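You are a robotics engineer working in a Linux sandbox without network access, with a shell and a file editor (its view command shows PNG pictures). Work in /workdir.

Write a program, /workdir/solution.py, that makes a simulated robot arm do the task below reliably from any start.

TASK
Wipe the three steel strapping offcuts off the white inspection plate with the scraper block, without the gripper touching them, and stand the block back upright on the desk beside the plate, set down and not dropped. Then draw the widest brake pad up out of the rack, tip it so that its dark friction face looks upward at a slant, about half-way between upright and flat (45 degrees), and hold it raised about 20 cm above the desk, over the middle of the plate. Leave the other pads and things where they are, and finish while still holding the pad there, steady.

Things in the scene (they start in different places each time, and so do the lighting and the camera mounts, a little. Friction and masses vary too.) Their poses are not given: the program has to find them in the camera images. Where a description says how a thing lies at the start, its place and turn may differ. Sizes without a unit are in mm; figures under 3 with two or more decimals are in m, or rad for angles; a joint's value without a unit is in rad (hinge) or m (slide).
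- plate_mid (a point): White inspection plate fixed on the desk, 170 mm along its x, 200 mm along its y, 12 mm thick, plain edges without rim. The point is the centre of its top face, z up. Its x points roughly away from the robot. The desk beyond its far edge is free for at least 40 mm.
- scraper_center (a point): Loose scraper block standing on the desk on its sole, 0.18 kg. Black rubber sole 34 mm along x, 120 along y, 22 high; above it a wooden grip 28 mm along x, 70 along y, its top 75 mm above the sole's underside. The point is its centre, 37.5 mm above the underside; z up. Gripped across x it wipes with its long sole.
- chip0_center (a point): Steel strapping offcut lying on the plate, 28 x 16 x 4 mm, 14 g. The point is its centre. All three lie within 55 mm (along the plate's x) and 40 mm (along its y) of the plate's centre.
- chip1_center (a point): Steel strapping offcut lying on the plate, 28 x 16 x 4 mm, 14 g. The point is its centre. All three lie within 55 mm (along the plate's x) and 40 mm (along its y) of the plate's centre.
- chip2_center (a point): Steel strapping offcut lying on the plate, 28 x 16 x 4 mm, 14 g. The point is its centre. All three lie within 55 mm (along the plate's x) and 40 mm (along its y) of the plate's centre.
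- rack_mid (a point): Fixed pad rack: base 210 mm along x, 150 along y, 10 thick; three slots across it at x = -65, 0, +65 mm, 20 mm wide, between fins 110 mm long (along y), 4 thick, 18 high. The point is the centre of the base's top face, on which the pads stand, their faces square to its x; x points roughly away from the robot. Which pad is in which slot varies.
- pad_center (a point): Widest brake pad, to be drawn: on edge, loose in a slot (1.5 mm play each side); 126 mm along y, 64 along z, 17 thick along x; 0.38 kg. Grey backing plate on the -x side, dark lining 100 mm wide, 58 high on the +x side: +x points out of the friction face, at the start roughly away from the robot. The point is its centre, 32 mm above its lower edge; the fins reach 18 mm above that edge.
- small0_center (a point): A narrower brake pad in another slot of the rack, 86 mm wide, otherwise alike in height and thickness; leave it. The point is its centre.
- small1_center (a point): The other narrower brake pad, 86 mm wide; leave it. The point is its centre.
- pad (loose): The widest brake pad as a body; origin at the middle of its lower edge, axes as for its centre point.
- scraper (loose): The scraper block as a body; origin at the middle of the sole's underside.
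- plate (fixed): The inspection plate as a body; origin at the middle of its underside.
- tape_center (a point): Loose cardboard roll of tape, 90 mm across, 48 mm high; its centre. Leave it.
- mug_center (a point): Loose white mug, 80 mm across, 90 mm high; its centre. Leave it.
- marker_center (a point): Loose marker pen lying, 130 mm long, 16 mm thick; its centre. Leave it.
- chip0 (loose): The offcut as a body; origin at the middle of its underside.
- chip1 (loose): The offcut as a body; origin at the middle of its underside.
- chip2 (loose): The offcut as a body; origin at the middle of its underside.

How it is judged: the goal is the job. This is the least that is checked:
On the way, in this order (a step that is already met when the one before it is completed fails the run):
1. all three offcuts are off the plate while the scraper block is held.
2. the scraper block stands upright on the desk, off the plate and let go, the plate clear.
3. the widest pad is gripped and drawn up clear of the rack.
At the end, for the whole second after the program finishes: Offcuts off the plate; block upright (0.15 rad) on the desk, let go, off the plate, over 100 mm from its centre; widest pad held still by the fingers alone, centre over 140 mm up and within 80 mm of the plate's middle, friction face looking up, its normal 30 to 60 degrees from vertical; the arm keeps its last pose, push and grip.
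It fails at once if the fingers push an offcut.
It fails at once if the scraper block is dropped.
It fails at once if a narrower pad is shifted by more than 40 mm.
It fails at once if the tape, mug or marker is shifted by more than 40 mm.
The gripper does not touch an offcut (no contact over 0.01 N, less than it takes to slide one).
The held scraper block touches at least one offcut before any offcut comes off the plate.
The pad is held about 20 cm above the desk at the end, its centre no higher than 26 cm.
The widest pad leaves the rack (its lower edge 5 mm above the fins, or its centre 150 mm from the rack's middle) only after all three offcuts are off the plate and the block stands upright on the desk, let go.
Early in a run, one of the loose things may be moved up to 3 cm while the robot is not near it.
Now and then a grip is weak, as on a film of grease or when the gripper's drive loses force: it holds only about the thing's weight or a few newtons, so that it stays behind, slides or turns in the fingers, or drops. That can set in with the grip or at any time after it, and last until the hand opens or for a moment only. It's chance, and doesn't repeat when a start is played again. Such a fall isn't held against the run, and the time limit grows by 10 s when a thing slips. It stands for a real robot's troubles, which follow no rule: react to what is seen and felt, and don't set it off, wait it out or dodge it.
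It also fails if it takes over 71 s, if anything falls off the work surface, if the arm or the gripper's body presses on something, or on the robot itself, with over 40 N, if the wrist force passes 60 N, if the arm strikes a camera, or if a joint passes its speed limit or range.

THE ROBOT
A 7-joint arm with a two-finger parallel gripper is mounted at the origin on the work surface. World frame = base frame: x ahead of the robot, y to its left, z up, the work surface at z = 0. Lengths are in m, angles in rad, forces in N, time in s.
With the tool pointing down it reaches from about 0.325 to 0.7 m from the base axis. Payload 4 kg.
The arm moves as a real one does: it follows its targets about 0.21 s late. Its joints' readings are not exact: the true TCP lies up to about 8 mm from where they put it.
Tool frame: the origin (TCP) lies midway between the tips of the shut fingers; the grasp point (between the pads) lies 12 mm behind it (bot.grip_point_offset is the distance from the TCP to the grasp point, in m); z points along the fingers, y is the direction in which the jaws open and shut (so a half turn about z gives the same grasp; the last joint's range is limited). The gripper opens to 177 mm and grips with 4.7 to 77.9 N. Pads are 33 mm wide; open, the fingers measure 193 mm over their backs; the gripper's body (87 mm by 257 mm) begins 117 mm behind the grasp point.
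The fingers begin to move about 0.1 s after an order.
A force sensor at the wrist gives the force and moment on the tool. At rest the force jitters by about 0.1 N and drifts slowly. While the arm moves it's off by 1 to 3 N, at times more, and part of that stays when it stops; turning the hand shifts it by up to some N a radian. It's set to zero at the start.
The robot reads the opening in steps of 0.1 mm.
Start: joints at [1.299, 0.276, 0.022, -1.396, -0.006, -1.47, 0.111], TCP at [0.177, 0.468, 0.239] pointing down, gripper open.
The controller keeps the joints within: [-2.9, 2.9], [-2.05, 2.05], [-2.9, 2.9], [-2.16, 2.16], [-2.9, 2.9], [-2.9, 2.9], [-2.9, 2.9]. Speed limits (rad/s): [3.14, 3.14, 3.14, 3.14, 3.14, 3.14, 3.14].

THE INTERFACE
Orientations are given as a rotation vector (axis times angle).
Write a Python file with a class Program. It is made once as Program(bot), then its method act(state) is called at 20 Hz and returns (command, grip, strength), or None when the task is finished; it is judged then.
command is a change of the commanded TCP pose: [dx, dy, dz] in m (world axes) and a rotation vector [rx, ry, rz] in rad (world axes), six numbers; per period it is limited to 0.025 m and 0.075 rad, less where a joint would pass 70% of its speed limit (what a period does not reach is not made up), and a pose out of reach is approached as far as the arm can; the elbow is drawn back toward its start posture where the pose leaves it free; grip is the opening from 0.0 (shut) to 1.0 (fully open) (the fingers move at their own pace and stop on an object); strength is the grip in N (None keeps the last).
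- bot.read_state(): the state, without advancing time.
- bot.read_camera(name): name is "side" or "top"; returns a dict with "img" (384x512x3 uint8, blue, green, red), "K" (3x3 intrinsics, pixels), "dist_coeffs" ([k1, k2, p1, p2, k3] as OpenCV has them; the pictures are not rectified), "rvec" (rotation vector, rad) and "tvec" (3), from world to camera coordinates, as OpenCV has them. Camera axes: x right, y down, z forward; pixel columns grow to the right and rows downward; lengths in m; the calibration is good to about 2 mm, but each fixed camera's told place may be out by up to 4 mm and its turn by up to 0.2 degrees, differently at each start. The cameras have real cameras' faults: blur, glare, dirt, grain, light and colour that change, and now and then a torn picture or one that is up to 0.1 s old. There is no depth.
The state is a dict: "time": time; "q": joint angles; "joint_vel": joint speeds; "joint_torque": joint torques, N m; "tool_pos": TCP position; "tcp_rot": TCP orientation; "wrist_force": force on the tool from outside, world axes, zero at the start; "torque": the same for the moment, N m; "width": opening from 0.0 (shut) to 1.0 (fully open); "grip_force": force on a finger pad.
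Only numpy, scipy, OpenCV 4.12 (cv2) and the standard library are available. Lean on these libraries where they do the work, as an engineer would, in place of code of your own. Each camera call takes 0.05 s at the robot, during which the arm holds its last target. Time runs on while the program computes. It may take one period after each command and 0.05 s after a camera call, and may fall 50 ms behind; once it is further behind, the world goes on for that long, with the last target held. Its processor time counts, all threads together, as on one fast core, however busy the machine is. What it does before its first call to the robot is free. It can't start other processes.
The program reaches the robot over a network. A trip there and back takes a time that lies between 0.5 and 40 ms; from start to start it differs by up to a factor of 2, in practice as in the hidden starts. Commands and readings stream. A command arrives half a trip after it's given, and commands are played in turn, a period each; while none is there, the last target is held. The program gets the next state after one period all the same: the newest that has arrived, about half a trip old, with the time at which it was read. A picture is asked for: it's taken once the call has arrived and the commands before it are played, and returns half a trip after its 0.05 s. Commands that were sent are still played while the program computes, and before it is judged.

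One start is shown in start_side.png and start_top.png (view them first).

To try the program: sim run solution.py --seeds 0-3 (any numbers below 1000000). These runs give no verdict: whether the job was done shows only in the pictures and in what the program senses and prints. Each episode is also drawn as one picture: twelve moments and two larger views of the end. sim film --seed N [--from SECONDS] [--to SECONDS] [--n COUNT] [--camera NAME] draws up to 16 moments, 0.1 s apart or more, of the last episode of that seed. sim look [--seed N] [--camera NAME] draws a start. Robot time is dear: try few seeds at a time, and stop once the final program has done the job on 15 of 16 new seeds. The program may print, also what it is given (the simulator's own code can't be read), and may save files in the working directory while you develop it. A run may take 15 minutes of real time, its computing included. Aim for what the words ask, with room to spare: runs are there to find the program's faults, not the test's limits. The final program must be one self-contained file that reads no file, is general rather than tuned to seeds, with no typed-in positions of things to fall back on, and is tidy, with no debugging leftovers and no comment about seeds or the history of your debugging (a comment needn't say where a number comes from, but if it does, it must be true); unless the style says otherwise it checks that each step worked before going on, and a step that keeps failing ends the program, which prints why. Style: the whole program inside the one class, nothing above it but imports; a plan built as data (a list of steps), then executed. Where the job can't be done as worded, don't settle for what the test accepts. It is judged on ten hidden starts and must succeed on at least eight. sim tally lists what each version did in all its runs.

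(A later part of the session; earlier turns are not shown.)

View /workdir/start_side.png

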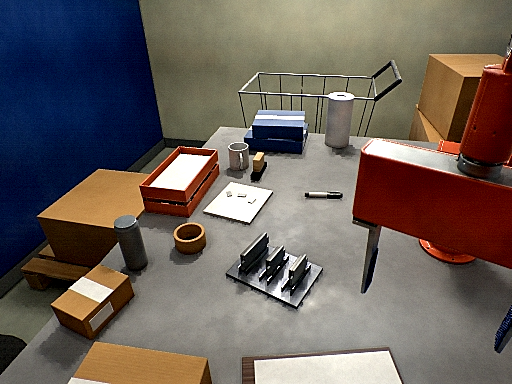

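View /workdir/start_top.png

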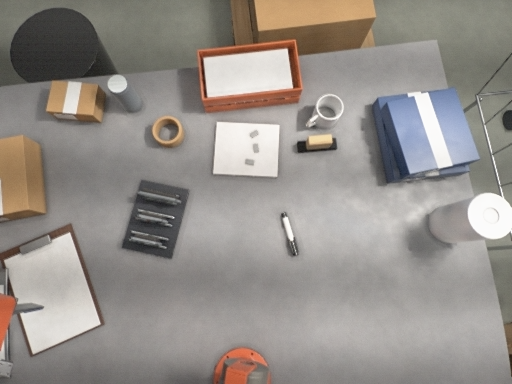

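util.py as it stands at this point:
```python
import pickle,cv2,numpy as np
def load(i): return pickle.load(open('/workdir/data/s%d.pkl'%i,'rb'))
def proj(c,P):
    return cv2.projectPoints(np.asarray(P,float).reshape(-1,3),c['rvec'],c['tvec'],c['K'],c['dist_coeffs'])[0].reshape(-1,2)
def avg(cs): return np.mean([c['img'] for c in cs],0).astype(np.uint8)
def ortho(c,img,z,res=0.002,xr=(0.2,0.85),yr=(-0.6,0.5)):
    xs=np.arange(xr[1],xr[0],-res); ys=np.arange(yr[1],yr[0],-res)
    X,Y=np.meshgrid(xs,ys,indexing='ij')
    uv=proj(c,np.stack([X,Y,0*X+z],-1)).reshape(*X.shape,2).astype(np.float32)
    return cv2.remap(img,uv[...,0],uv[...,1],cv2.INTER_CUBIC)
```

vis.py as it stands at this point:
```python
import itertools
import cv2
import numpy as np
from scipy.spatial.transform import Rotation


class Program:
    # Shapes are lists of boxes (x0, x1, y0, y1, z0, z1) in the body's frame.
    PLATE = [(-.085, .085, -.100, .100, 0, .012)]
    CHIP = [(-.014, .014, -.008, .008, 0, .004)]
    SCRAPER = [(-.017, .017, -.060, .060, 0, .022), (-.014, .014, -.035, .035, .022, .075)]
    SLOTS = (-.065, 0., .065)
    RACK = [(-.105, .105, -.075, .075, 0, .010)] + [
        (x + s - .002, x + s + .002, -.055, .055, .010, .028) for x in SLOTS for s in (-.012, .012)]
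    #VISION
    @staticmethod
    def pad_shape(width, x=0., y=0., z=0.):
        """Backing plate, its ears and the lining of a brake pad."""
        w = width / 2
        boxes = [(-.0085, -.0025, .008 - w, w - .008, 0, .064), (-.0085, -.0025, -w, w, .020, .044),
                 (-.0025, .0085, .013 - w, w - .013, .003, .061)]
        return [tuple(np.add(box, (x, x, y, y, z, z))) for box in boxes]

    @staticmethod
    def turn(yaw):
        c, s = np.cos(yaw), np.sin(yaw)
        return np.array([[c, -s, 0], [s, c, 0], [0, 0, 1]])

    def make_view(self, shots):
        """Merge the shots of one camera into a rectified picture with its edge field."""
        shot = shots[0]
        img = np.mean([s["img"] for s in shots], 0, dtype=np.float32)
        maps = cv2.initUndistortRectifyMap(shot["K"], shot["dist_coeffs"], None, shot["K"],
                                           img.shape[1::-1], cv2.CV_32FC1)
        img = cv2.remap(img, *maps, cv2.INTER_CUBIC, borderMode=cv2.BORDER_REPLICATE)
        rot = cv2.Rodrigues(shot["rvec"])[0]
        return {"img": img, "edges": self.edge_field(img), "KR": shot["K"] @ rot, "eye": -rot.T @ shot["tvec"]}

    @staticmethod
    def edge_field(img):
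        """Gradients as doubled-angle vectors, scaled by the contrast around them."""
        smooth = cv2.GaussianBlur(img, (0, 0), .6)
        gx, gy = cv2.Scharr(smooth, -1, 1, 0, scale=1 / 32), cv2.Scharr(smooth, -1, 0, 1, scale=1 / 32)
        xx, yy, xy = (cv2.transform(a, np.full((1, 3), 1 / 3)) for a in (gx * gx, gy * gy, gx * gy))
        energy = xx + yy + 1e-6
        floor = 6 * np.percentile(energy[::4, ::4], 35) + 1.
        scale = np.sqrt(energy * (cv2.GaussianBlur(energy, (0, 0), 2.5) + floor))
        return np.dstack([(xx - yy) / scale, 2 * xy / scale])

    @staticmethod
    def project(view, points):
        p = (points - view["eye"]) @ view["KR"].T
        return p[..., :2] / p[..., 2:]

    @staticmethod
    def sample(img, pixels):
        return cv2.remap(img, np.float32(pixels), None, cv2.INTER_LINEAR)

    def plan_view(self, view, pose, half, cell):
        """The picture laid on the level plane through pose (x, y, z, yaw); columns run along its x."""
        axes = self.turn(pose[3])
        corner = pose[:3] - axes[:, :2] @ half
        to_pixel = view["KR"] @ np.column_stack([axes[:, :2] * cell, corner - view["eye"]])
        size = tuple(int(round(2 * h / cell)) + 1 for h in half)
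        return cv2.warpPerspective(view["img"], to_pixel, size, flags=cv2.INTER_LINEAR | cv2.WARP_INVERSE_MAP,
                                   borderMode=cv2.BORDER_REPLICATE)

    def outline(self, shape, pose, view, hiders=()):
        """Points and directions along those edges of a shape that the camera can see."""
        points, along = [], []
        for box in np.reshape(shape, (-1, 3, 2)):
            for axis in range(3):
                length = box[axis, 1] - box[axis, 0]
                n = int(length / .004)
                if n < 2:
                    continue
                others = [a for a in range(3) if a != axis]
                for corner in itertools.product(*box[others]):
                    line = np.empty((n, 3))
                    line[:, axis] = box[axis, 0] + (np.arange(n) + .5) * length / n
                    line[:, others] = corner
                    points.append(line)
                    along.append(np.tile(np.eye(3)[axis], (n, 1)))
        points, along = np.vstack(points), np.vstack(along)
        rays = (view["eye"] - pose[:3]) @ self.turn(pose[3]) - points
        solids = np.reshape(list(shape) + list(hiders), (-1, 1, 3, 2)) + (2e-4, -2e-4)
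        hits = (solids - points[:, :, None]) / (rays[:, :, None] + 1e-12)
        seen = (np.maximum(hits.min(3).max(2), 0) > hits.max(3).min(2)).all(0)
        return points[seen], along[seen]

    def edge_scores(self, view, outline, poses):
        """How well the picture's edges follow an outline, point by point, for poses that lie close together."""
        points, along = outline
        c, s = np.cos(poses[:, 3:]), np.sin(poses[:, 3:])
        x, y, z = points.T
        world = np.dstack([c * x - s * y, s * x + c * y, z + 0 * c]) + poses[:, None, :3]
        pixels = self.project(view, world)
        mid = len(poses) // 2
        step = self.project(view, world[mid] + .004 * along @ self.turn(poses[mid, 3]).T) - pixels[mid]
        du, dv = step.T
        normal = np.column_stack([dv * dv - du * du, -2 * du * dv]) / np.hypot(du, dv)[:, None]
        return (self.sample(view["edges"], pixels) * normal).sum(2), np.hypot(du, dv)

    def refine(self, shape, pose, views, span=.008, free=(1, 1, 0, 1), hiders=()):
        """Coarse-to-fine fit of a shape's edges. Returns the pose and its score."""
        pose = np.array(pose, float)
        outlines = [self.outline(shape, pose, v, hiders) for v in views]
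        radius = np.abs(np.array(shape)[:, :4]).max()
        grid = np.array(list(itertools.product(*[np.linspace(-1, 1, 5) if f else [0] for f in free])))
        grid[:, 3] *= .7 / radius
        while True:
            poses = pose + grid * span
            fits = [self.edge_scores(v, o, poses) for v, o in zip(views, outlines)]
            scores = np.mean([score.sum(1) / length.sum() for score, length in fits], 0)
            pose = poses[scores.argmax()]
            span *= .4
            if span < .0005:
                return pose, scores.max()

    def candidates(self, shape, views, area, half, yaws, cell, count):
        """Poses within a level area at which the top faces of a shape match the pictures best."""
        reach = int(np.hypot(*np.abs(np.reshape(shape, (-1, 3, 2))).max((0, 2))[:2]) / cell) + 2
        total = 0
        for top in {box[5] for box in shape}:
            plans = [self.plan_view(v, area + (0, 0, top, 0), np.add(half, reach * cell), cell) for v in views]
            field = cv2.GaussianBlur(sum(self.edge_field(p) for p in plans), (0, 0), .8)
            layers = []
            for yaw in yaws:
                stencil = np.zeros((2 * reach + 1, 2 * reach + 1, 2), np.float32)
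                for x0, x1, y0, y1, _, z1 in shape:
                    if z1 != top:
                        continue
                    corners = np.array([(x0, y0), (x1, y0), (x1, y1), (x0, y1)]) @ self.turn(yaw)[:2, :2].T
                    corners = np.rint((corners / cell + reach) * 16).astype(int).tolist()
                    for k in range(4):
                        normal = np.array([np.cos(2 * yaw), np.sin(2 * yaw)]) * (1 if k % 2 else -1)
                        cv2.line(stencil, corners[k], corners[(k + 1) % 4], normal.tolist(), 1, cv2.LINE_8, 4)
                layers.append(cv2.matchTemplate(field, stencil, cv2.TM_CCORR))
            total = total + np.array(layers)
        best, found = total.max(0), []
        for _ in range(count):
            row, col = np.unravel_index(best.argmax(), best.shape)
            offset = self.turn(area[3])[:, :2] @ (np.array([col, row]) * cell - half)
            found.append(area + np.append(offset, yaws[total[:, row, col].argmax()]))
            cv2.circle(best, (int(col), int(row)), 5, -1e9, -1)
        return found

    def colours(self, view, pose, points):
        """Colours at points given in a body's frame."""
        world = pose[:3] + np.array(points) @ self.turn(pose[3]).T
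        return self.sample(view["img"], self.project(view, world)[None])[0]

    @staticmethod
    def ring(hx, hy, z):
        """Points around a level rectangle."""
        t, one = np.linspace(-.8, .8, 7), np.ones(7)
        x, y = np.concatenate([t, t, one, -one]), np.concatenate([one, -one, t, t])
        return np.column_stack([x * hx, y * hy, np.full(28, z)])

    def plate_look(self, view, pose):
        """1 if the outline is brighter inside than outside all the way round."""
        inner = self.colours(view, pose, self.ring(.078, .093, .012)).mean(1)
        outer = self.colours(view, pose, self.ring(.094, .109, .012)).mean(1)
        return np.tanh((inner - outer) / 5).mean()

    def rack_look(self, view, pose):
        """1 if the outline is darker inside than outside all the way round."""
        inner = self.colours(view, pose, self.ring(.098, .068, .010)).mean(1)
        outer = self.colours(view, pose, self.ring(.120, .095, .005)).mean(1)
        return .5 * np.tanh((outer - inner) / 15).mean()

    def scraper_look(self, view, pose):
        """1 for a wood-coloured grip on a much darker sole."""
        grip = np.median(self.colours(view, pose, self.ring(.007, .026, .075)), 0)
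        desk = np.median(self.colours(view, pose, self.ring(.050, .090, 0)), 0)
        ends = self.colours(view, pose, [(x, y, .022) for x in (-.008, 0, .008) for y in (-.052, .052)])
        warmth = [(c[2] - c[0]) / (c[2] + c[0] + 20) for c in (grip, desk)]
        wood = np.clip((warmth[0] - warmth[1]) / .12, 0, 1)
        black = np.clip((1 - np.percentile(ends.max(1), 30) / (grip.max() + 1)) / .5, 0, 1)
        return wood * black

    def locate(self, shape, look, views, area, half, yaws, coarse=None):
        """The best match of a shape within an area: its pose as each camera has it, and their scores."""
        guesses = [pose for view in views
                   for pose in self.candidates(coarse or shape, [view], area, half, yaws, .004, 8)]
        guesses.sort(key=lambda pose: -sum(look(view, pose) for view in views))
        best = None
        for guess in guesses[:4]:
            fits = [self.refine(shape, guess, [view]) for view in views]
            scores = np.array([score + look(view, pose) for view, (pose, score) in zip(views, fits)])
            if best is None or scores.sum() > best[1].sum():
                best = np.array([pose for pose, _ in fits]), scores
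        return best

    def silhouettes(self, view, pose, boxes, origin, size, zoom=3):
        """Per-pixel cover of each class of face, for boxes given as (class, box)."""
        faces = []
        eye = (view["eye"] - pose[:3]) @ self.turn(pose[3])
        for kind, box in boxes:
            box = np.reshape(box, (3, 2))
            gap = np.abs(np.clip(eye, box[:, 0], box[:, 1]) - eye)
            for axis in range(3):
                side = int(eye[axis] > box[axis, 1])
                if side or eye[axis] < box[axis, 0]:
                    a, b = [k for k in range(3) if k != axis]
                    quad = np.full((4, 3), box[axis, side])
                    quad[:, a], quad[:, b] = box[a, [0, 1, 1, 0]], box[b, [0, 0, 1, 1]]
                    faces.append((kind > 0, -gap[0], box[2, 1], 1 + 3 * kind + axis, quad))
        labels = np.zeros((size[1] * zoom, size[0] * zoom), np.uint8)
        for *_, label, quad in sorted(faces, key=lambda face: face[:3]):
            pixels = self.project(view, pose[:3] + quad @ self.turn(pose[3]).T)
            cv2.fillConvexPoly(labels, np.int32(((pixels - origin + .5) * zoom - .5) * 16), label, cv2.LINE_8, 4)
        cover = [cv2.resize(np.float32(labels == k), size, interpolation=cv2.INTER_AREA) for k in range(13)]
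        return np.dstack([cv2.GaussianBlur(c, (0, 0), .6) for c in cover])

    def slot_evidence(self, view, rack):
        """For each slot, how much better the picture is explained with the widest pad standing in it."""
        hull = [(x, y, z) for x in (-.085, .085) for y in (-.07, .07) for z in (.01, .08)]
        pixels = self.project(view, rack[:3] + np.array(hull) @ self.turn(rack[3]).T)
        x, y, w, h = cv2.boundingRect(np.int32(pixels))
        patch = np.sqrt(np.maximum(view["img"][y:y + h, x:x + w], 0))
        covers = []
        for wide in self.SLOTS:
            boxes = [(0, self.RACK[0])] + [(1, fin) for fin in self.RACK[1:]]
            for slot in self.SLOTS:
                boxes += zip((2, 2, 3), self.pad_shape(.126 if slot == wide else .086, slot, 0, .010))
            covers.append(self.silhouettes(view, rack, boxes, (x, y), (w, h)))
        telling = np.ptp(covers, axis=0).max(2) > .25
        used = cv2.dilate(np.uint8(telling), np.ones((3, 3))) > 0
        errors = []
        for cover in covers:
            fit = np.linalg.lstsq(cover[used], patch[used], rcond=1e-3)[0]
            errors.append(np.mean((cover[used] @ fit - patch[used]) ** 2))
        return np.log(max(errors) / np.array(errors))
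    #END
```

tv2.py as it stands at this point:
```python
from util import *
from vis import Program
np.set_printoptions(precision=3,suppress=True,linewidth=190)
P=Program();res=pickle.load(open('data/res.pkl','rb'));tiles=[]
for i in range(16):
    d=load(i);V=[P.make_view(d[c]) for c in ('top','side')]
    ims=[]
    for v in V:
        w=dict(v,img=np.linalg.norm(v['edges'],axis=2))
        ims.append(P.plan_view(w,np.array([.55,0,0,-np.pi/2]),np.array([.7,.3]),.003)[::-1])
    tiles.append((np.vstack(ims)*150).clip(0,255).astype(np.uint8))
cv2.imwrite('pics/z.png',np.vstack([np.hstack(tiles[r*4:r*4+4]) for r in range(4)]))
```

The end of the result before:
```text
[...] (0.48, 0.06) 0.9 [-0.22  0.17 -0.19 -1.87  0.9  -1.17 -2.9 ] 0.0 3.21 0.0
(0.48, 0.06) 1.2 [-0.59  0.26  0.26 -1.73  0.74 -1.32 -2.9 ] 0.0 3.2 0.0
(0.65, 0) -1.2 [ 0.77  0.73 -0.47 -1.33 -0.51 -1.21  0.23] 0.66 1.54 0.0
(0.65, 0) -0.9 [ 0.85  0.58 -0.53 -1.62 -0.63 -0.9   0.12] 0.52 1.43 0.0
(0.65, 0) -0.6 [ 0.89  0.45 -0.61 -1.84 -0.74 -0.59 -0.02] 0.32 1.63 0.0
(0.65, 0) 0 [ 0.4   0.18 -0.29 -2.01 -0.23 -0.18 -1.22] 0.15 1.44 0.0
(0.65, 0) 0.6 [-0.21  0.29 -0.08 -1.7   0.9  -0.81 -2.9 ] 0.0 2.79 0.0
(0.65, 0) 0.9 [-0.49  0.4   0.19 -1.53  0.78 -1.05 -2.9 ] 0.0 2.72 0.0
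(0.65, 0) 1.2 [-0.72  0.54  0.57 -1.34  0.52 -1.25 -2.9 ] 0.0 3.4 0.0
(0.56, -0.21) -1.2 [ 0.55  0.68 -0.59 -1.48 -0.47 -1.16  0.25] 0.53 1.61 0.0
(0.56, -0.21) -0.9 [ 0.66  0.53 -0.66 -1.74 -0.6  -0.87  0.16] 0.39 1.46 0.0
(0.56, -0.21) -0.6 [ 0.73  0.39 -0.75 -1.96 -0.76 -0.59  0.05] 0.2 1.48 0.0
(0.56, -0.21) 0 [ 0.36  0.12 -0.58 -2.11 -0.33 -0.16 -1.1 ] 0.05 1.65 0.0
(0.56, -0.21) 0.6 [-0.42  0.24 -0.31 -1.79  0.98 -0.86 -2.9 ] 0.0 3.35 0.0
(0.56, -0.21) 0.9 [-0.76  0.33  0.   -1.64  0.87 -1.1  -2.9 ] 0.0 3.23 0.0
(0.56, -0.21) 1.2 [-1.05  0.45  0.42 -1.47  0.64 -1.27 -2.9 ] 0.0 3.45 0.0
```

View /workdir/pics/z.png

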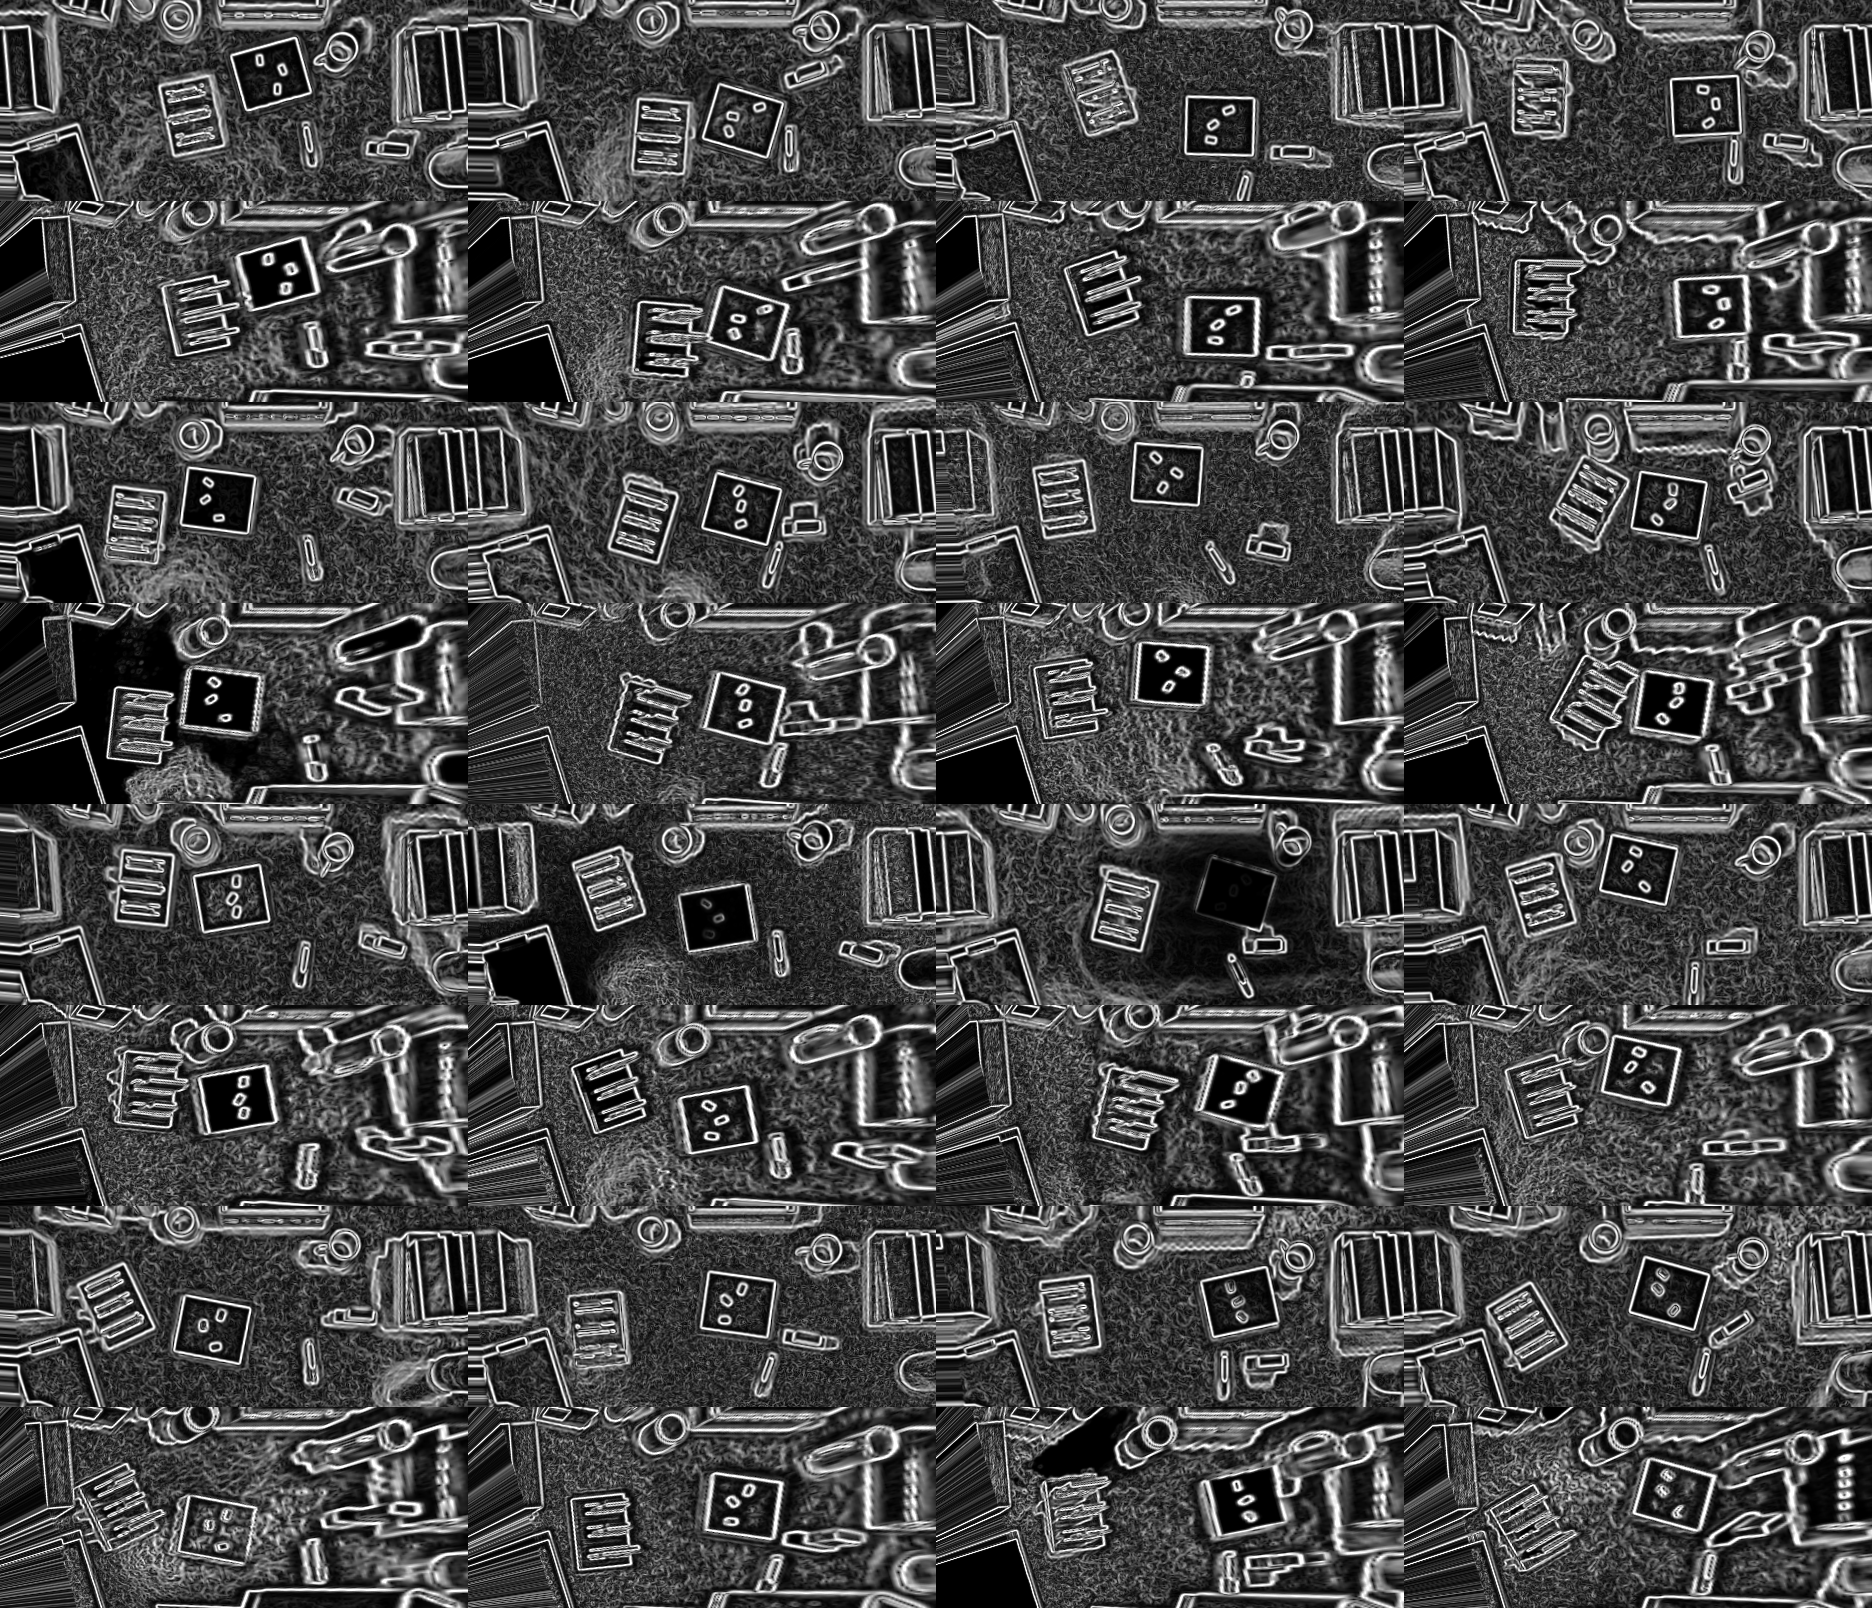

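```bash
cd /workdir; python3 - <<'E'
v=open('vis.py').read()
vision=v[v.index("    #VISION\n")+12:v.index("    #END")]
vision=vision.replace('''        grip = np.median(self.colours(view, pose, self.ring(.007, .026, .075)), 0)
''','''        grip = np.array([np.median(self.colours(view, pose, self.ring(.007, .026, z)), 0) for z in (.075, .045)])
''').replace('''        warmth = [(c[2] - c[0]) / (c[2] + c[0] + 20) for c in (grip, desk)]
        wood = np.clip((warmth[0] - warmth[1]) / .12, 0, 1)
''','''        warmth = [(c[2] - c[0]) / (c[2] + c[0] + 20) for c in (desk, *grip)]
        wood = np.clip((max(warmth[1:]) - warmth[0]) / .12, 0, 1)
''')
head='''"""Wipe the offcuts off the plate, stand the scraper beside it, then present the widest brake pad."""
import itertools

import cv2
import numpy as np
from scipy.spatial.transform import Rotation


class Program:
    # A shape is a list of boxes (x0, x1, y0, y1, z0, z1) in its body's frame; a pose is (x, y, z, yaw).
    PLATE = [(-.085, .085, -.100, .100, 0, .012)]
    SCRAPER = [(-.017, .017, -.060, .060, 0, .022), (-.014, .014, -.035, .035, .022, .075)]
    SLOTS = (-.065, 0., .065)
    RACK = [(-.105, .105, -.075, .075, 0, .010)] + [
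        (x + s - .002, x + s + .002, -.055, .055, .010, .028)
        for x, s in itertools.product(SLOTS, (-.012, .012))]
    PLATE_TOP = .012
    RACK_TOP = .010

    PERIOD = .05
    FULL_OPENING = .177
    WORK_AREA = np.array([.52, 0, 0, 0]), np.array([.26, .60])  # middle and half size of the arm's reach
    FACING_AWAY = np.arange(-.8, .81, .08)  # yaws of a thing whose x points roughly away from the robot
    TRAVEL_Z = .16
    SCRAPER_TIPS = .036  # height of the fingertips above the sole's underside
    PAD_TIPS = .029  # height of the fingertips above the pad's lower edge
    SCRAPER_GRIP = 14.  # light, so that the block gives way in the fingers before forces grow large
    PAD_GRIP = 45.
    TRIES = 4

    def __init__(self, bot):
        self.bot = bot
        self.state = bot.read_state()
        self.pos = np.array(self.state["tool_pos"])
        self.rot = Rotation.from_rotvec(self.state["tcp_rot"])
        self.opening, self.strength = self.FULL_OPENING, self.SCRAPER_GRIP
        self.held_width = None
        self.camera_shift = {"top": np.zeros(3), "side": np.zeros(3)}
        self.hand_error = np.zeros(3)
        self.scraper = None
        self.wiped = False
        # Each step names the step to go back to if it fails with an empty hand.
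        self.plan = [
            ("survey", self.survey, "survey"),
            ("take scraper", self.take_scraper, "take scraper"),
            ("wipe", self.wipe, "take scraper"),
            ("stand scraper", self.stand_scraper, "take scraper"),
            ("draw pad", self.draw_pad, "draw pad"),
            ("present pad", self.present_pad, "draw pad"),
        ]
        self.commands = self.execute()

    def act(self, state):
        self.state = state
        command = next(self.commands, None)
        if command is None:
            return None
        return command, self.opening / self.FULL_OPENING, self.strength

    def execute(self):
        """Run the plan. A step fails by raising RuntimeError."""
        names = [name for name, _, _ in self.plan]
        failures = dict.fromkeys(names, 0)
        index = 0
        while index < len(self.plan):
            name, step, back = self.plan[index]
            try:
                yield from step()
                index += 1
            except RuntimeError as why:
                failures[name] += 1
                print(f"{self.state['time']:.1f} s: '{name}' failed: {why}")
                if failures[name] >= self.TRIES:
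                    print(f"giving up: '{name}' keeps failing")
                    return
                if self.held_width is None:
                    index = names.index(back)
        print(f"{self.state['time']:.1f} s: done")

    # ---------------------------------------------------------------- steps

    def survey(self):
        """Find the plate, the rack with its widest pad, and the scraper."""
        yield from self.wait(self.PERIOD)
        views = self.look(("top", "side"), 5)
        plates, plate_scores = self.locate(self.PLATE, self.plate_look, views, *self.WORK_AREA, self.FACING_AWAY)
        racks, rack_scores = self.locate(self.RACK, self.rack_look, views, *self.WORK_AREA, self.FACING_AWAY,
                                         self.RACK[:1])
        if plate_scores.max() < 1.6 or rack_scores.max() < .9:
            raise RuntimeError("the plate or the rack is not to be seen")
        evidence = sum(self.slot_evidence(view, rack) for view, rack in zip(views, racks))
        if np.diff(np.sort(evidence))[-1] < .15:
            raise RuntimeError("cannot tell which pad is the widest")
        self.slot = self.SLOTS[evidence.argmax()]

        # Shift the cameras so that they agree about the plate and the rack.
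        gap = np.average([plates[1] - plates[0], racks[1] - racks[0]], 0,
                         [plate_scores.min() ** 2, rack_scores.min() ** 2])[:3]
        shifts = np.array([gap * (.5, .25, 0), -gap * (.5, .75, 0)])
        for view, shift in zip(views, shifts):
            self.camera_shift[view["name"]] += shift
            view["eye"] = view["eye"] + shift
        plates[:, :3] += shifts
        racks[:, :3] += shifts
        self.plate, self.rack = self.fuse(plates, plate_scores), self.fuse(racks, rack_scores)
        self.plate_from_side = plates[1]
        self.survey_views = views
        self.chip_contrast = np.median([chip["contrast"] for chip in self.find_chips(views[1], 12)[:3]] or [30])
        self.mug = self.find_mug(views)
        self.scraper = self.find_scraper(views, *self.WORK_AREA, self.FACING_AWAY)

    def take_scraper(self):
        """Grip the block across its wooden grip and lift it."""
        if self.scraper is None:
            views = yield from self.stand_back()
            self.scraper = self.find_scraper(views, *self.WORK_AREA, np.arange(-1.6, 1.6, .08))
        pose, self.scraper = self.scraper, None
        self.opening, self.strength = .066, self.SCRAPER_GRIP
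        yield from self.travel((*pose[:2], .125), self.hand(pose[3], pose))

        # It may have been moved since it was seen.
        side = self.look(("side",), 2)
        now = self.find_scraper(side, pose, np.array([.048, .048]), np.arange(-.4, .41, .08))
        if np.linalg.norm(now[:2] - pose[:2]) > .008:
            pose = np.append(now[:3], now[3] if abs(now[3] - pose[3]) > .15 else pose[3])
            yield from self.move((*pose[:2], .125), self.hand(pose[3], pose))
        if pose[2] == 0:
            self.scraper_home = pose
        yield from self.move(pose[:3] + (0, 0, self.SCRAPER_TIPS), speed=.15, guard=10)
        yield from self.settle()
        yield from self.close(.028)
        self.sole_drop = self.state["tool_pos"][2] - pose[2]
        yield from self.move(self.pos + (0, 0, .045), speed=.15)
        yield from self.wait(.3)

    def wipe(self):
        """Push the offcuts over the far edge, stroke by stroke, until the plate is seen to be clear."""
        if self.wiped:
            return
        rot = self.hand(self.plate[3], self.plate)
        axes = self.turn(self.plate[3])
        chips = self.chips_on_plate()
        for _ in range(self.TRIES):
            yield from self.stroke(chips, rot, axes)
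            chips = yield from self.inspect()
            if not chips:
                self.wiped = True
                return
        raise RuntimeError("offcuts stay on the plate")

    def stroke(self, chips, rot, axes):
        """One pass of the sole along the plate's x, from behind the offcuts to beyond the far edge."""
        if chips:
            lanes = np.array([chip["at"][1] for chip in chips])
            lanes = lanes[lanes < lanes.min() + .092]
            lane = (lanes.min() + lanes.max()) / 2
        else:
            lane = 0.
        rear = min([chip["rear"] for chip in chips]) if len(chips) >= 3 else -.071
        front = np.clip(rear - .008, -.078, -.060)
        start = self.plate[:3] + axes @ (front - .017, lane, self.PLATE_TOP + self.sole_drop)
        yield from self.carry(start + (0, 0, .030), rot)
        start -= self.sight_scraper()
        yield from self.move(start + (0, 0, .012), speed=.08)
        yield from self.move(start + (0, 0, .004), speed=.03, guard=5)
        level = yield from self.touch(start[2] - .004, 2.)
        if level is None:
            yield from self.move(start + (0, 0, .030), speed=.1)
            raise RuntimeError("the sole missed the plate")
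        yield from self.skim(axes[:, 0], .085 + .012 - front, level + .0005)
        yield from self.move(self.pos + axes @ (-.004, 0, .035), speed=.15)

    def inspect(self):
        """Take the block out of the way and look for offcuts left on the plate."""
        self.stand_at = self.choose_stand()
        yield from self.carry(self.stand_at[:3] + (0, 0, self.sole_drop + .040),
                              self.hand(self.stand_at[3], self.stand_at))
        return self.chips_on_plate()

    def stand_scraper(self):
        """Set the block down on free desk beside the plate, let go and see that it stands."""
        spot = self.stand_at
        down = spot[:3] + (0, 0, self.sole_drop)
        yield from self.carry(down + (0, 0, .040), self.hand(spot[3], spot))
        yield from self.move(down + (0, 0, .005), speed=.05, guard=6)
        yield from self.touch(down[2] - .005, 3.)
        yield from self.release(.060)
        yield from self.move((*self.pos[:2], .125), speed=.25)
        yield from self.wait(.2)
        self.find_scraper(self.look(("side",), 2), spot, np.array([.02, .02]), np.arange(-.16, .17, .08))

    def draw_pad(self):
        """Grip the widest pad by its faces and draw it straight up out of its slot."""
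        axes = self.turn(self.rack[3])
        foot = self.rack[:3] + axes @ (self.slot, 0, self.RACK_TOP) - self.hand_error
        self.opening, self.strength = .054, 6.
        yield from self.move((*self.pos[:2], self.TRAVEL_Z))
        yield from self.travel((*foot[:2], .125), self.hand(self.rack[3], foot))
        yield from self.move(foot + (0, 0, self.PAD_TIPS), speed=.12, guard=10)
        yield from self.settle()
        self.empty = self.force()
        yield from self.close(.017, axes[:, 0])
        self.strength = self.PAD_GRIP
        yield from self.comply(axes[:, 0], .5, 0)
        yield from self.comply(axes[:, 0], .7, .035)
        yield from self.move((*self.pos[:2], .15), speed=.2, guard=20)
        yield from self.settle()

    def present_pad(self):
        """Hold the pad over the plate's middle with its friction face tipped up by 45 degrees."""
        # Facing well to the right of straight ahead keeps the elbow and the wrist away from their limits.
        heading = np.arctan2(self.plate[1], self.plate[0]) - 1.15
        tip = Rotation.from_euler("ZY", (heading, -np.pi / 4)) * Rotation.from_euler("z", -self.rack[3])
        centre = self.plate[:3] + (0, 0, .20)
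        goal = centre + tip.apply((0, 0, self.PAD_TIPS - .032))
        yield from self.move(goal, tip * self.rot, speed=.25, spin=.8)
        yield from self.settle()
        yield from self.wait(1.)

    # ---------------------------------------------------------------- motion

    def width(self):
        return self.state["width"] * self.FULL_OPENING

    def force(self):
        return np.array(self.state["wrist_force"])

    def hand(self, yaw, where):
        """The hand pointing down with its jaws along yaw, whichever way round suits the last joint."""
        last_joint = np.arctan2(where[1], where[0]) - yaw - np.pi / 2
        yaw += np.pi * np.round((last_joint + 1.15) / np.pi)
        return Rotation.from_matrix(self.turn(yaw) @ [[0, 1, 0], [1, 0, 0], [0, 0, -1]])

    def send(self, pos, rot=None):
        """Command a pose for one period, and notice if the held thing has gone."""
        rot = self.rot if rot is None else rot
        command = np.concatenate([pos - self.pos, (rot * self.rot.inv()).as_rotvec()])
        self.pos, self.rot = np.array(pos, float), rot
        yield command
        if self.held_width and self.width() < self.held_width - .008:
            self.held_width = None
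            raise RuntimeError("it slipped out of the fingers")

    def wait(self, seconds):
        for _ in range(round(seconds / self.PERIOD)):
            yield from self.send(self.pos)

    def settle(self):
        """Wait until the arm is at rest, and take up whatever it has not followed."""
        yield from self.wait(.3)
        for _ in range(20):
            if np.abs(self.state["joint_vel"]).max() < .015:
                break
            yield from self.send(self.pos)
        pos, rot = self.pos, self.rot
        reached = np.array(self.state["tool_pos"]), Rotation.from_rotvec(self.state["tcp_rot"])
        if np.linalg.norm(reached[0] - pos) > .002 or (reached[1] * rot.inv()).magnitude() > .01:
            self.pos, self.rot = reached
            yield from self.move(pos, rot)
            yield from self.wait(.3)

    def move(self, goal, rot=None, speed=.3, spin=1.1, guard=None, swing=False):
        """Move smoothly on a line, or swinging about the base; speed and spin are the peak rates."""
        start, goal, first = self.pos, np.array(goal, float), self.rot
        turn = np.zeros(3) if rot is None else (rot * first.inv()).as_rotvec()
        distance = np.linalg.norm(goal - start)
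        seconds = max(1.5 * distance / speed, 1.5 * np.linalg.norm(turn) / spin, np.sqrt(6 * distance / 1.2))
        ends = [np.log(complex(*p[:2])) for p in (start, goal)]
        unloaded = self.force()
        for t in np.linspace(0, 1, int(seconds / self.PERIOD) + 2)[1:]:
            share = t * t * (3 - 2 * t)
            pos = start + share * (goal - start)
            if swing:
                level = np.exp(ends[0] + share * (ends[1] - ends[0]))
                pos[:2] = level.real, level.imag
            yield from self.send(pos, Rotation.from_rotvec(share * turn) * first)
            if guard and np.linalg.norm(self.force() - unloaded) > guard:
                back = (start - goal) / distance
                yield from self.send(self.pos + back * min(.02, (self.state["tool_pos"] - self.pos) @ back + .002))
                raise RuntimeError("met something on the way")

    def travel(self, goal, rot):
        yield from self.move(goal, rot, speed=.5, swing=True)
        yield from self.settle()

    def carry(self, goal, rot):
        """Carry the block just above the desk, or over the mug's rim if the mug is near the way."""
        if np.linalg.norm(goal - self.pos) < .002:
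            return
        way = np.linspace(self.pos[:2], goal[:2], 20)
        high = self.mug is None or np.linalg.norm(way - self.mug, axis=1).min() < .13
        z = max(goal[2], self.pos[2], self.sole_drop + .11 if high else 0)
        yield from self.move((*self.pos[:2], z))
        yield from self.move((*goal[:2], z), rot)
        yield from self.move(goal, speed=.2)
        yield from self.settle()

    def stand_back(self):
        """Open, take the arm out of both cameras' way and look."""
        self.opening = .066
        yield from self.wait(.3)
        yield from self.move((*self.pos[:2], max(self.pos[2], self.TRAVEL_Z)))
        aside = self.turn(1.15) @ (.42, 0, .24)
        yield from self.travel(aside, self.hand(1.15, aside))
        return self.look(("top", "side"), 3)

    def touch(self, lowest, force):
        """Creep down until something pushes back. Returns the height of the contact, or None."""
        yield from self.wait(.2)
        unloaded = self.force()[2]
        while self.pos[2] > lowest - .001:
            yield from self.send(self.pos - (0, 0, .004 * self.PERIOD))
            if self.force()[2] - unloaded > force:
                level = self.state["tool_pos"][2]
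                yield from self.send(np.append(self.pos[:2], level))
                return level
        return None

    def skim(self, direction, length, level):
        """Slide along at a height, rising wherever the sole bears hard on the plate."""
        yield from self.send(np.append(self.pos[:2], level))
        yield from self.wait(.3)
        start, unloaded = self.pos, self.force()
        for t in np.linspace(0, 1, int(length / .05 / self.PERIOD)):
            pos = start + direction * length * t * t * (3 - 2 * t)
            push = self.force() - unloaded
            if push[2] > 4:
                level += .0001
            pos[2] = self.pos[2] + .1 * (level - self.state["tool_pos"][2])
            yield from self.send(pos)
        yield from self.wait(.3)

    def comply(self, axis, seconds, rise):
        """Rise at a given speed while giving way to side forces along an axis."""
        for _ in range(round(seconds / self.PERIOD)):
            side = (self.force() - self.empty) @ axis
            give = np.clip(2e-5 * (side - np.clip(side, -1.5, 1.5)), -4e-4, 4e-4)
            yield from self.send(self.pos + give * axis + (0, 0, rise * self.PERIOD))

    def close(self, thickness, axis=None):
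        """Shut the fingers on a thing, centring the hand on it if it cannot move along the axis."""
        unloaded = self.force()
        self.opening = 0.
        yield from self.wait(.3)
        for _ in range(40):
            before = self.width()
            yield from self.wait(.1)
            if abs(self.width() - before) > .0003:
                continue
            extra = self.width() - thickness
            if axis is None or extra < .003:
                break
            yield from self.move(self.pos + axis * np.sign((self.force() - unloaded) @ axis) * min(extra / 2, .004))
            yield from self.wait(.3)
        if abs(self.width() - thickness) > .004:
            raise RuntimeError(f"the fingers shut to {self.width() * 1000:.0f} mm")
        self.held_width = thickness

    def release(self, opening):
        self.held_width, self.opening = None, opening
        yield from self.wait(.5)

    # ---------------------------------------------------------------- finding things

    def look(self, names, count):
        shots = [[self.bot.read_camera(name) for name in names] for _ in range(count)]
        views = [self.make_view(series) for series in zip(*shots)]
        for name, view in zip(names, views):
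            view["name"], view["eye"] = name, view["eye"] + self.camera_shift[name]
        return views

    @staticmethod
    def fuse(poses, scores):
        """Weighted mean of the top and side cameras' poses; the top one is better at y and yaw."""
        weights = np.array([(1, 2, 1, 3), (1, 1, 1, 1)])[-len(poses):] * np.maximum(scores, 1e-3)[:, None] ** 4
        return np.average(poses, 0, weights)

    def find_scraper(self, views, area, half, yaws):
        poses, scores = self.locate(self.SCRAPER, self.scraper_look, views, area, half, yaws)
        if scores.max() < 1.15:
            raise RuntimeError("the scraper is not to be seen standing")
        return self.fuse(poses, scores)

    def sight_scraper(self):
        """How far the held block is from where the joints put it, judged against the plate."""
        view, = self.look(("side",), 2)
        told = np.append(self.state["tool_pos"] - (0, 0, self.sole_drop), self.plate[3])
        fingers = [(x - .004, x + .004, -.0165, .0165, self.SCRAPER_TIPS, .15) for x in (-.018, .018)]
        seen, score = self.refine(self.SCRAPER, told, [view], .014, (1, 1, 0, 0), fingers)
        error = (seen - told - (self.plate_from_side - self.plate))[:3]
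        if score < .5:
            return np.zeros(3)
        across = self.turn(self.plate[3])[:, 0]
        self.hand_error = across * (error @ across)
        return error

    def find_mug(self, views):
        """Where the mug's rim is, if it can be made out."""
        area, half = self.WORK_AREA[0] + (0, 0, .090, 0), self.WORK_AREA[1] + (.09, 0)
        field = sum(self.edge_field(self.plan_view(view, area, half, .004)) for view in views)
        field = cv2.GaussianBlur(field, (0, 0), .8)
        y, x = np.mgrid[-12:13, -12:13]
        rim, angle = np.exp(-((np.hypot(x, y) - .0385 / .004) / .8) ** 2), 2 * np.arctan2(y, x)
        stencil = np.float32(np.dstack([rim * np.cos(angle), rim * np.sin(angle)]) / rim.sum())
        _, score, _, at = cv2.minMaxLoc(cv2.matchTemplate(field, stencil, cv2.TM_CCORR))
        return area[:2] - half + (np.array(at) + 12) * .004 if score > .8 else None

    def find_chips(self, view, contrast):
        """Small things that stand out on the plate, the plainest first, in the plate's frame."""
        half, cell = np.array([.079, .090]), .002
        plan = self.plan_view(view, self.plate_from_side + (0, 0, self.PLATE_TOP + .001, 0), half, cell)
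        grey = np.uint8(np.clip(plan.mean(2), 0, 255))
        ground = cv2.medianBlur(cv2.copyMakeBorder(grey, 15, 15, 15, 15, cv2.BORDER_REFLECT), 29)[15:-15, 15:-15]
        odd = cv2.GaussianBlur(np.float32(cv2.absdiff(grey, ground)) * 200 / np.median(grey), (0, 0), 1.2)
        hidden = np.zeros_like(grey)
        axes = self.turn(self.plate[3])
        for slot in self.SLOTS:
            corners = np.array(list(itertools.product((slot - .014, slot + .014), (-.068, .068), (0, .080))))
            rays = self.rack[:3] + corners @ self.turn(self.rack[3]).T - view["eye"]
            cast = view["eye"] + rays * (self.PLATE_TOP - view["eye"][2]) / rays[:, 2:]
            cells = ((cast - self.plate_from_side[:3]) @ axes)[:, :2] + half
            cv2.fillConvexPoly(hidden, cv2.convexHull(np.int32(cells / cell)), 1)
        count, labels, stats, middles = cv2.connectedComponentsWithStats(np.uint8((odd > contrast) & (hidden == 0)))
        chips = [{"at": middles[k] * cell - half, "rear": stats[k, cv2.CC_STAT_LEFT] * cell - half[0],
                  "contrast": odd[labels == k].max(), "area": stats[k, cv2.CC_STAT_AREA] * cell ** 2}
                 for k in range(1, count)
                 if stats[k, cv2.CC_STAT_AREA] * cell ** 2 > 120e-6 and min(stats[k, 2:4]) * cell > .007]
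        return sorted(chips, key=lambda chip: -chip["contrast"])

    def chips_on_plate(self):
        return self.find_chips(*self.look(("side",), 2), max(12, .3 * self.chip_contrast))

    def choose_stand(self):
        """The nearest bare patch of desk beside the plate, or else the place the block came from."""
        half, cell = np.array([.36, .36]), .004
        clutter = 0
        for view in self.survey_views:
            plan = cv2.GaussianBlur(self.plan_view(view, self.plate, half, cell), (0, 0), 1)
            slope = np.hypot(cv2.Sobel(plan, -1, 1, 0), cv2.Sobel(plan, -1, 0, 1)).max(2) / 8
            clutter = clutter | np.uint8(slope > max(4, 6 * np.median(slope)))
        room = np.array([.050, .090])
        crowded = cv2.dilate(clutter, np.ones((2 * int(room[1] / cell) + 1, 2 * int(room[0] / cell) + 1)))
        y, x = np.mgrid[:crowded.shape[0], :crowded.shape[1]] * cell - half[0]
        world = self.plate[:2] + np.dstack([x, y]) @ self.turn(self.plate[3])[:2, :2].T
        reach = np.linalg.norm(world, axis=2)
        gap = np.hypot(np.maximum(np.abs(x) - .085 - .017, 0), np.maximum(np.abs(y) - .100 - .060, 0))
        free = ((crowded == 0) & (gap > .035) & (x < .05) & (y < .05) & (reach > .36) & (reach < .68)
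                & (np.linalg.norm(world - self.rack[:2], axis=2) > .23))
        home = self.scraper_home
        at_home = np.abs((home[:3] - self.plate[:3]) @ self.turn(self.plate[3]))[:2] - (.102, .160)
        if not free.any() or np.linalg.norm(np.maximum(at_home, 0)) < gap[free].min() + .03:
            return home
        return np.array([*world[free][(gap + .1 * np.hypot(x, y))[free].argmin()], 0, self.plate[3]])

    # ---------------------------------------------------------------- matching shapes to pictures

'''
open('solution.py','w').write(head+vision.rstrip()+"\n")
E
cat > tv3.py <<'E'
from util import *
from solution import Program
import time,sys,glob
np.set_printoptions(precision=3,suppress=True,linewidth=190)
cv2.setNumThreads(1)
class Bot:
    def __init__(s,d): s.d=d;s.k=0
    def read_state(s): return s.d['state']
    def read_camera(s,n): s.k+=1; return s.d[n][(s.k//2)%len(s.d[n])]
tiles=[]
for i in range(16):
    P=Program(Bot(load(i)));t=time.process_time()
    list(P.survey());t=time.process_time()-t
    P.scraper_home=P.scraper;st=P.choose_stand();ch=P.chips_on_plate()
    print(i,round(t,2),P.scraper,P.mug,round(P.chip_contrast),[(c['at'],round(c['contrast']),round(c['area']*1e6)) for c in ch])
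    v=P.survey_views[0];im=v['img'].clip(0,255).astype(np.uint8)
    for u in P.project(v,st[:3]+P.ring(.017,.06,0)@P.turn(st[3]).T): cv2.circle(im,tuple(np.rint(u).astype(int)),1,(0,200,0),-1)
    if P.mug is not None: cv2.circle(im,tuple(np.rint(P.project(v,np.append(P.mug,.09))).astype(int)),3,(0,0,255),-1)
    tiles.append(im[60:320,60:480])
cv2.imwrite('pics/z.png',np.vstack([np.hstack(tiles[r*4:r*4+4]) for r in range(4)]))
E
OMP_NUM_THREADS=1 python3 tv3.py
```

View /workdir/pics/z.png

```text
0 1.42 [ 0.4   -0.461  0.    -0.099] [ 0.678 -0.308] 164 [(array([-0.048, -0.008]), 174, 696), (array([ 0.003, -0.037]), 163, 664), (array([0.049, 0.02 ]), 158, 676)]
1 1.39 [ 0.618 -0.31   0.     0.308] [ 0.734 -0.344] 171 [(array([ 0.053, -0.038]), 192, 644), (array([0.005, 0.029]), 171, 680), (array([-0.041,  0.027]), 165, 644)]
2 1.43 [ 0.394 -0.362  0.     0.001] [ 0.742 -0.36 ] 183 [(array([0.003, 0.02 ]), 182, 664), (array([-0.043,  0.025]), 182, 652), (array([ 0.047, -0.026]), 182, 684)]
3 1.4 [ 0.422 -0.441  0.    -0.126] [ 0.682 -0.348] 175 [(array([ 0.005, -0.035]), 180, 748), (array([-0.051, -0.01 ]), 175, 716), (array([0.049, 0.001]), 172, 728)]
4 1.42 [ 0.551 -0.373  0.    -0.36 ] [ 0.706 -0.352] 113 [(array([0.051, 0.028]), 114, 628), (array([0.001, 0.03 ]), 111, 548), (array([-0.048, -0.018]), 108, 428)]
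5 1.38 [ 0.471 -0.301  0.     0.037] [ 0.662 -0.352] 150 [(array([-0.044, -0.011]), 156, 632), (array([0.008, 0.002]), 150, 720), (array([0.051, 0.02 ]), 144, 688)]
6 1.4 [ 0.405 -0.293  0.    -0.214] [ 0.722 -0.324] 109 [(array([-0.039,  0.008]), 116, 636), (array([0.048, 0.034]), 111, 684), (array([ 0.007, -0.03 ]), 102, 604)]
7 1.43 [ 0.601 -0.332  0.     0.374] [ 0.702 -0.332] 121 [(array([ 0.048, -0.008]), 122, 644), (array([ 0.005, -0.006]), 121, 632), (array([-0.048,  0.026]), 108, 608)]
8 1.45 [ 0.422 -0.449  0.    -0.293] [ 0.69  -0.296] 112 [(array([ 0.049, -0.025]), 123, 720), (array([-0.001, -0.003]), 112, 668), (array([-0.041, -0.01 ]), 111, 672)]
9 1.39 [ 0.4   -0.47   0.    -0.308] [ 0.718 -0.32 ] 134 [(array([0.045, 0.022]), 140, 792), (array([-0.002, -0.008]), 134, 684), (array([-0.044,  0.029]), 133, 688)]
10 1.38 [ 0.43  -0.285  0.     0.056] [ 0.71 -0.36] 105 [(array([0.009, 0.008]), 108, 596), (array([-0.049,  0.031]), 88, 424), (array([ 0.054, -0.019]), 79, 496)]
11 1.35 [ 0.421 -0.268  0.     0.021] [ 0.682 -0.36 ] 157 [(array([-0.045, -0.03 ]), 161, 724), (array([0.051, 0.017]), 160, 744), (array([0.004, 0.033]), 158, 676)]
12 1.43 [ 0.518 -0.362  0.    -0.042] [ 0.706 -0.312] 105 [(array([-0.05 , -0.019]), 113, 696), (array([ 0.044, -0.013]), 105, 464), (array([0.006, 0.03 ]), 100, 540)]
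13 1.43 [ 0.447 -0.306  0.    -0.173] [ 0.69  -0.356] 157 [(array([-0.051,  0.031]), 160, 668), (array([ 0.047, -0.006]), 158, 760), (array([0.008, 0.035]), 147, 732)]
14 1.44 [ 0.386 -0.29   0.     0.087] [ 0.67  -0.368] 87 [(array([-0.047,  0.002]), 104, 612), (array([0.002, 0.004]), 87, 584), (array([0.049, 0.02 ]), 83, 320)]
15 1.37 [ 0.483 -0.281  0.     0.563] [ 0.674 -0.324] 105 [(array([0.05 , 0.035]), 112, 744), (array([-0.049, -0.022]), 105, 460), (array([0.002, 0.038]), 104, 704)]
```

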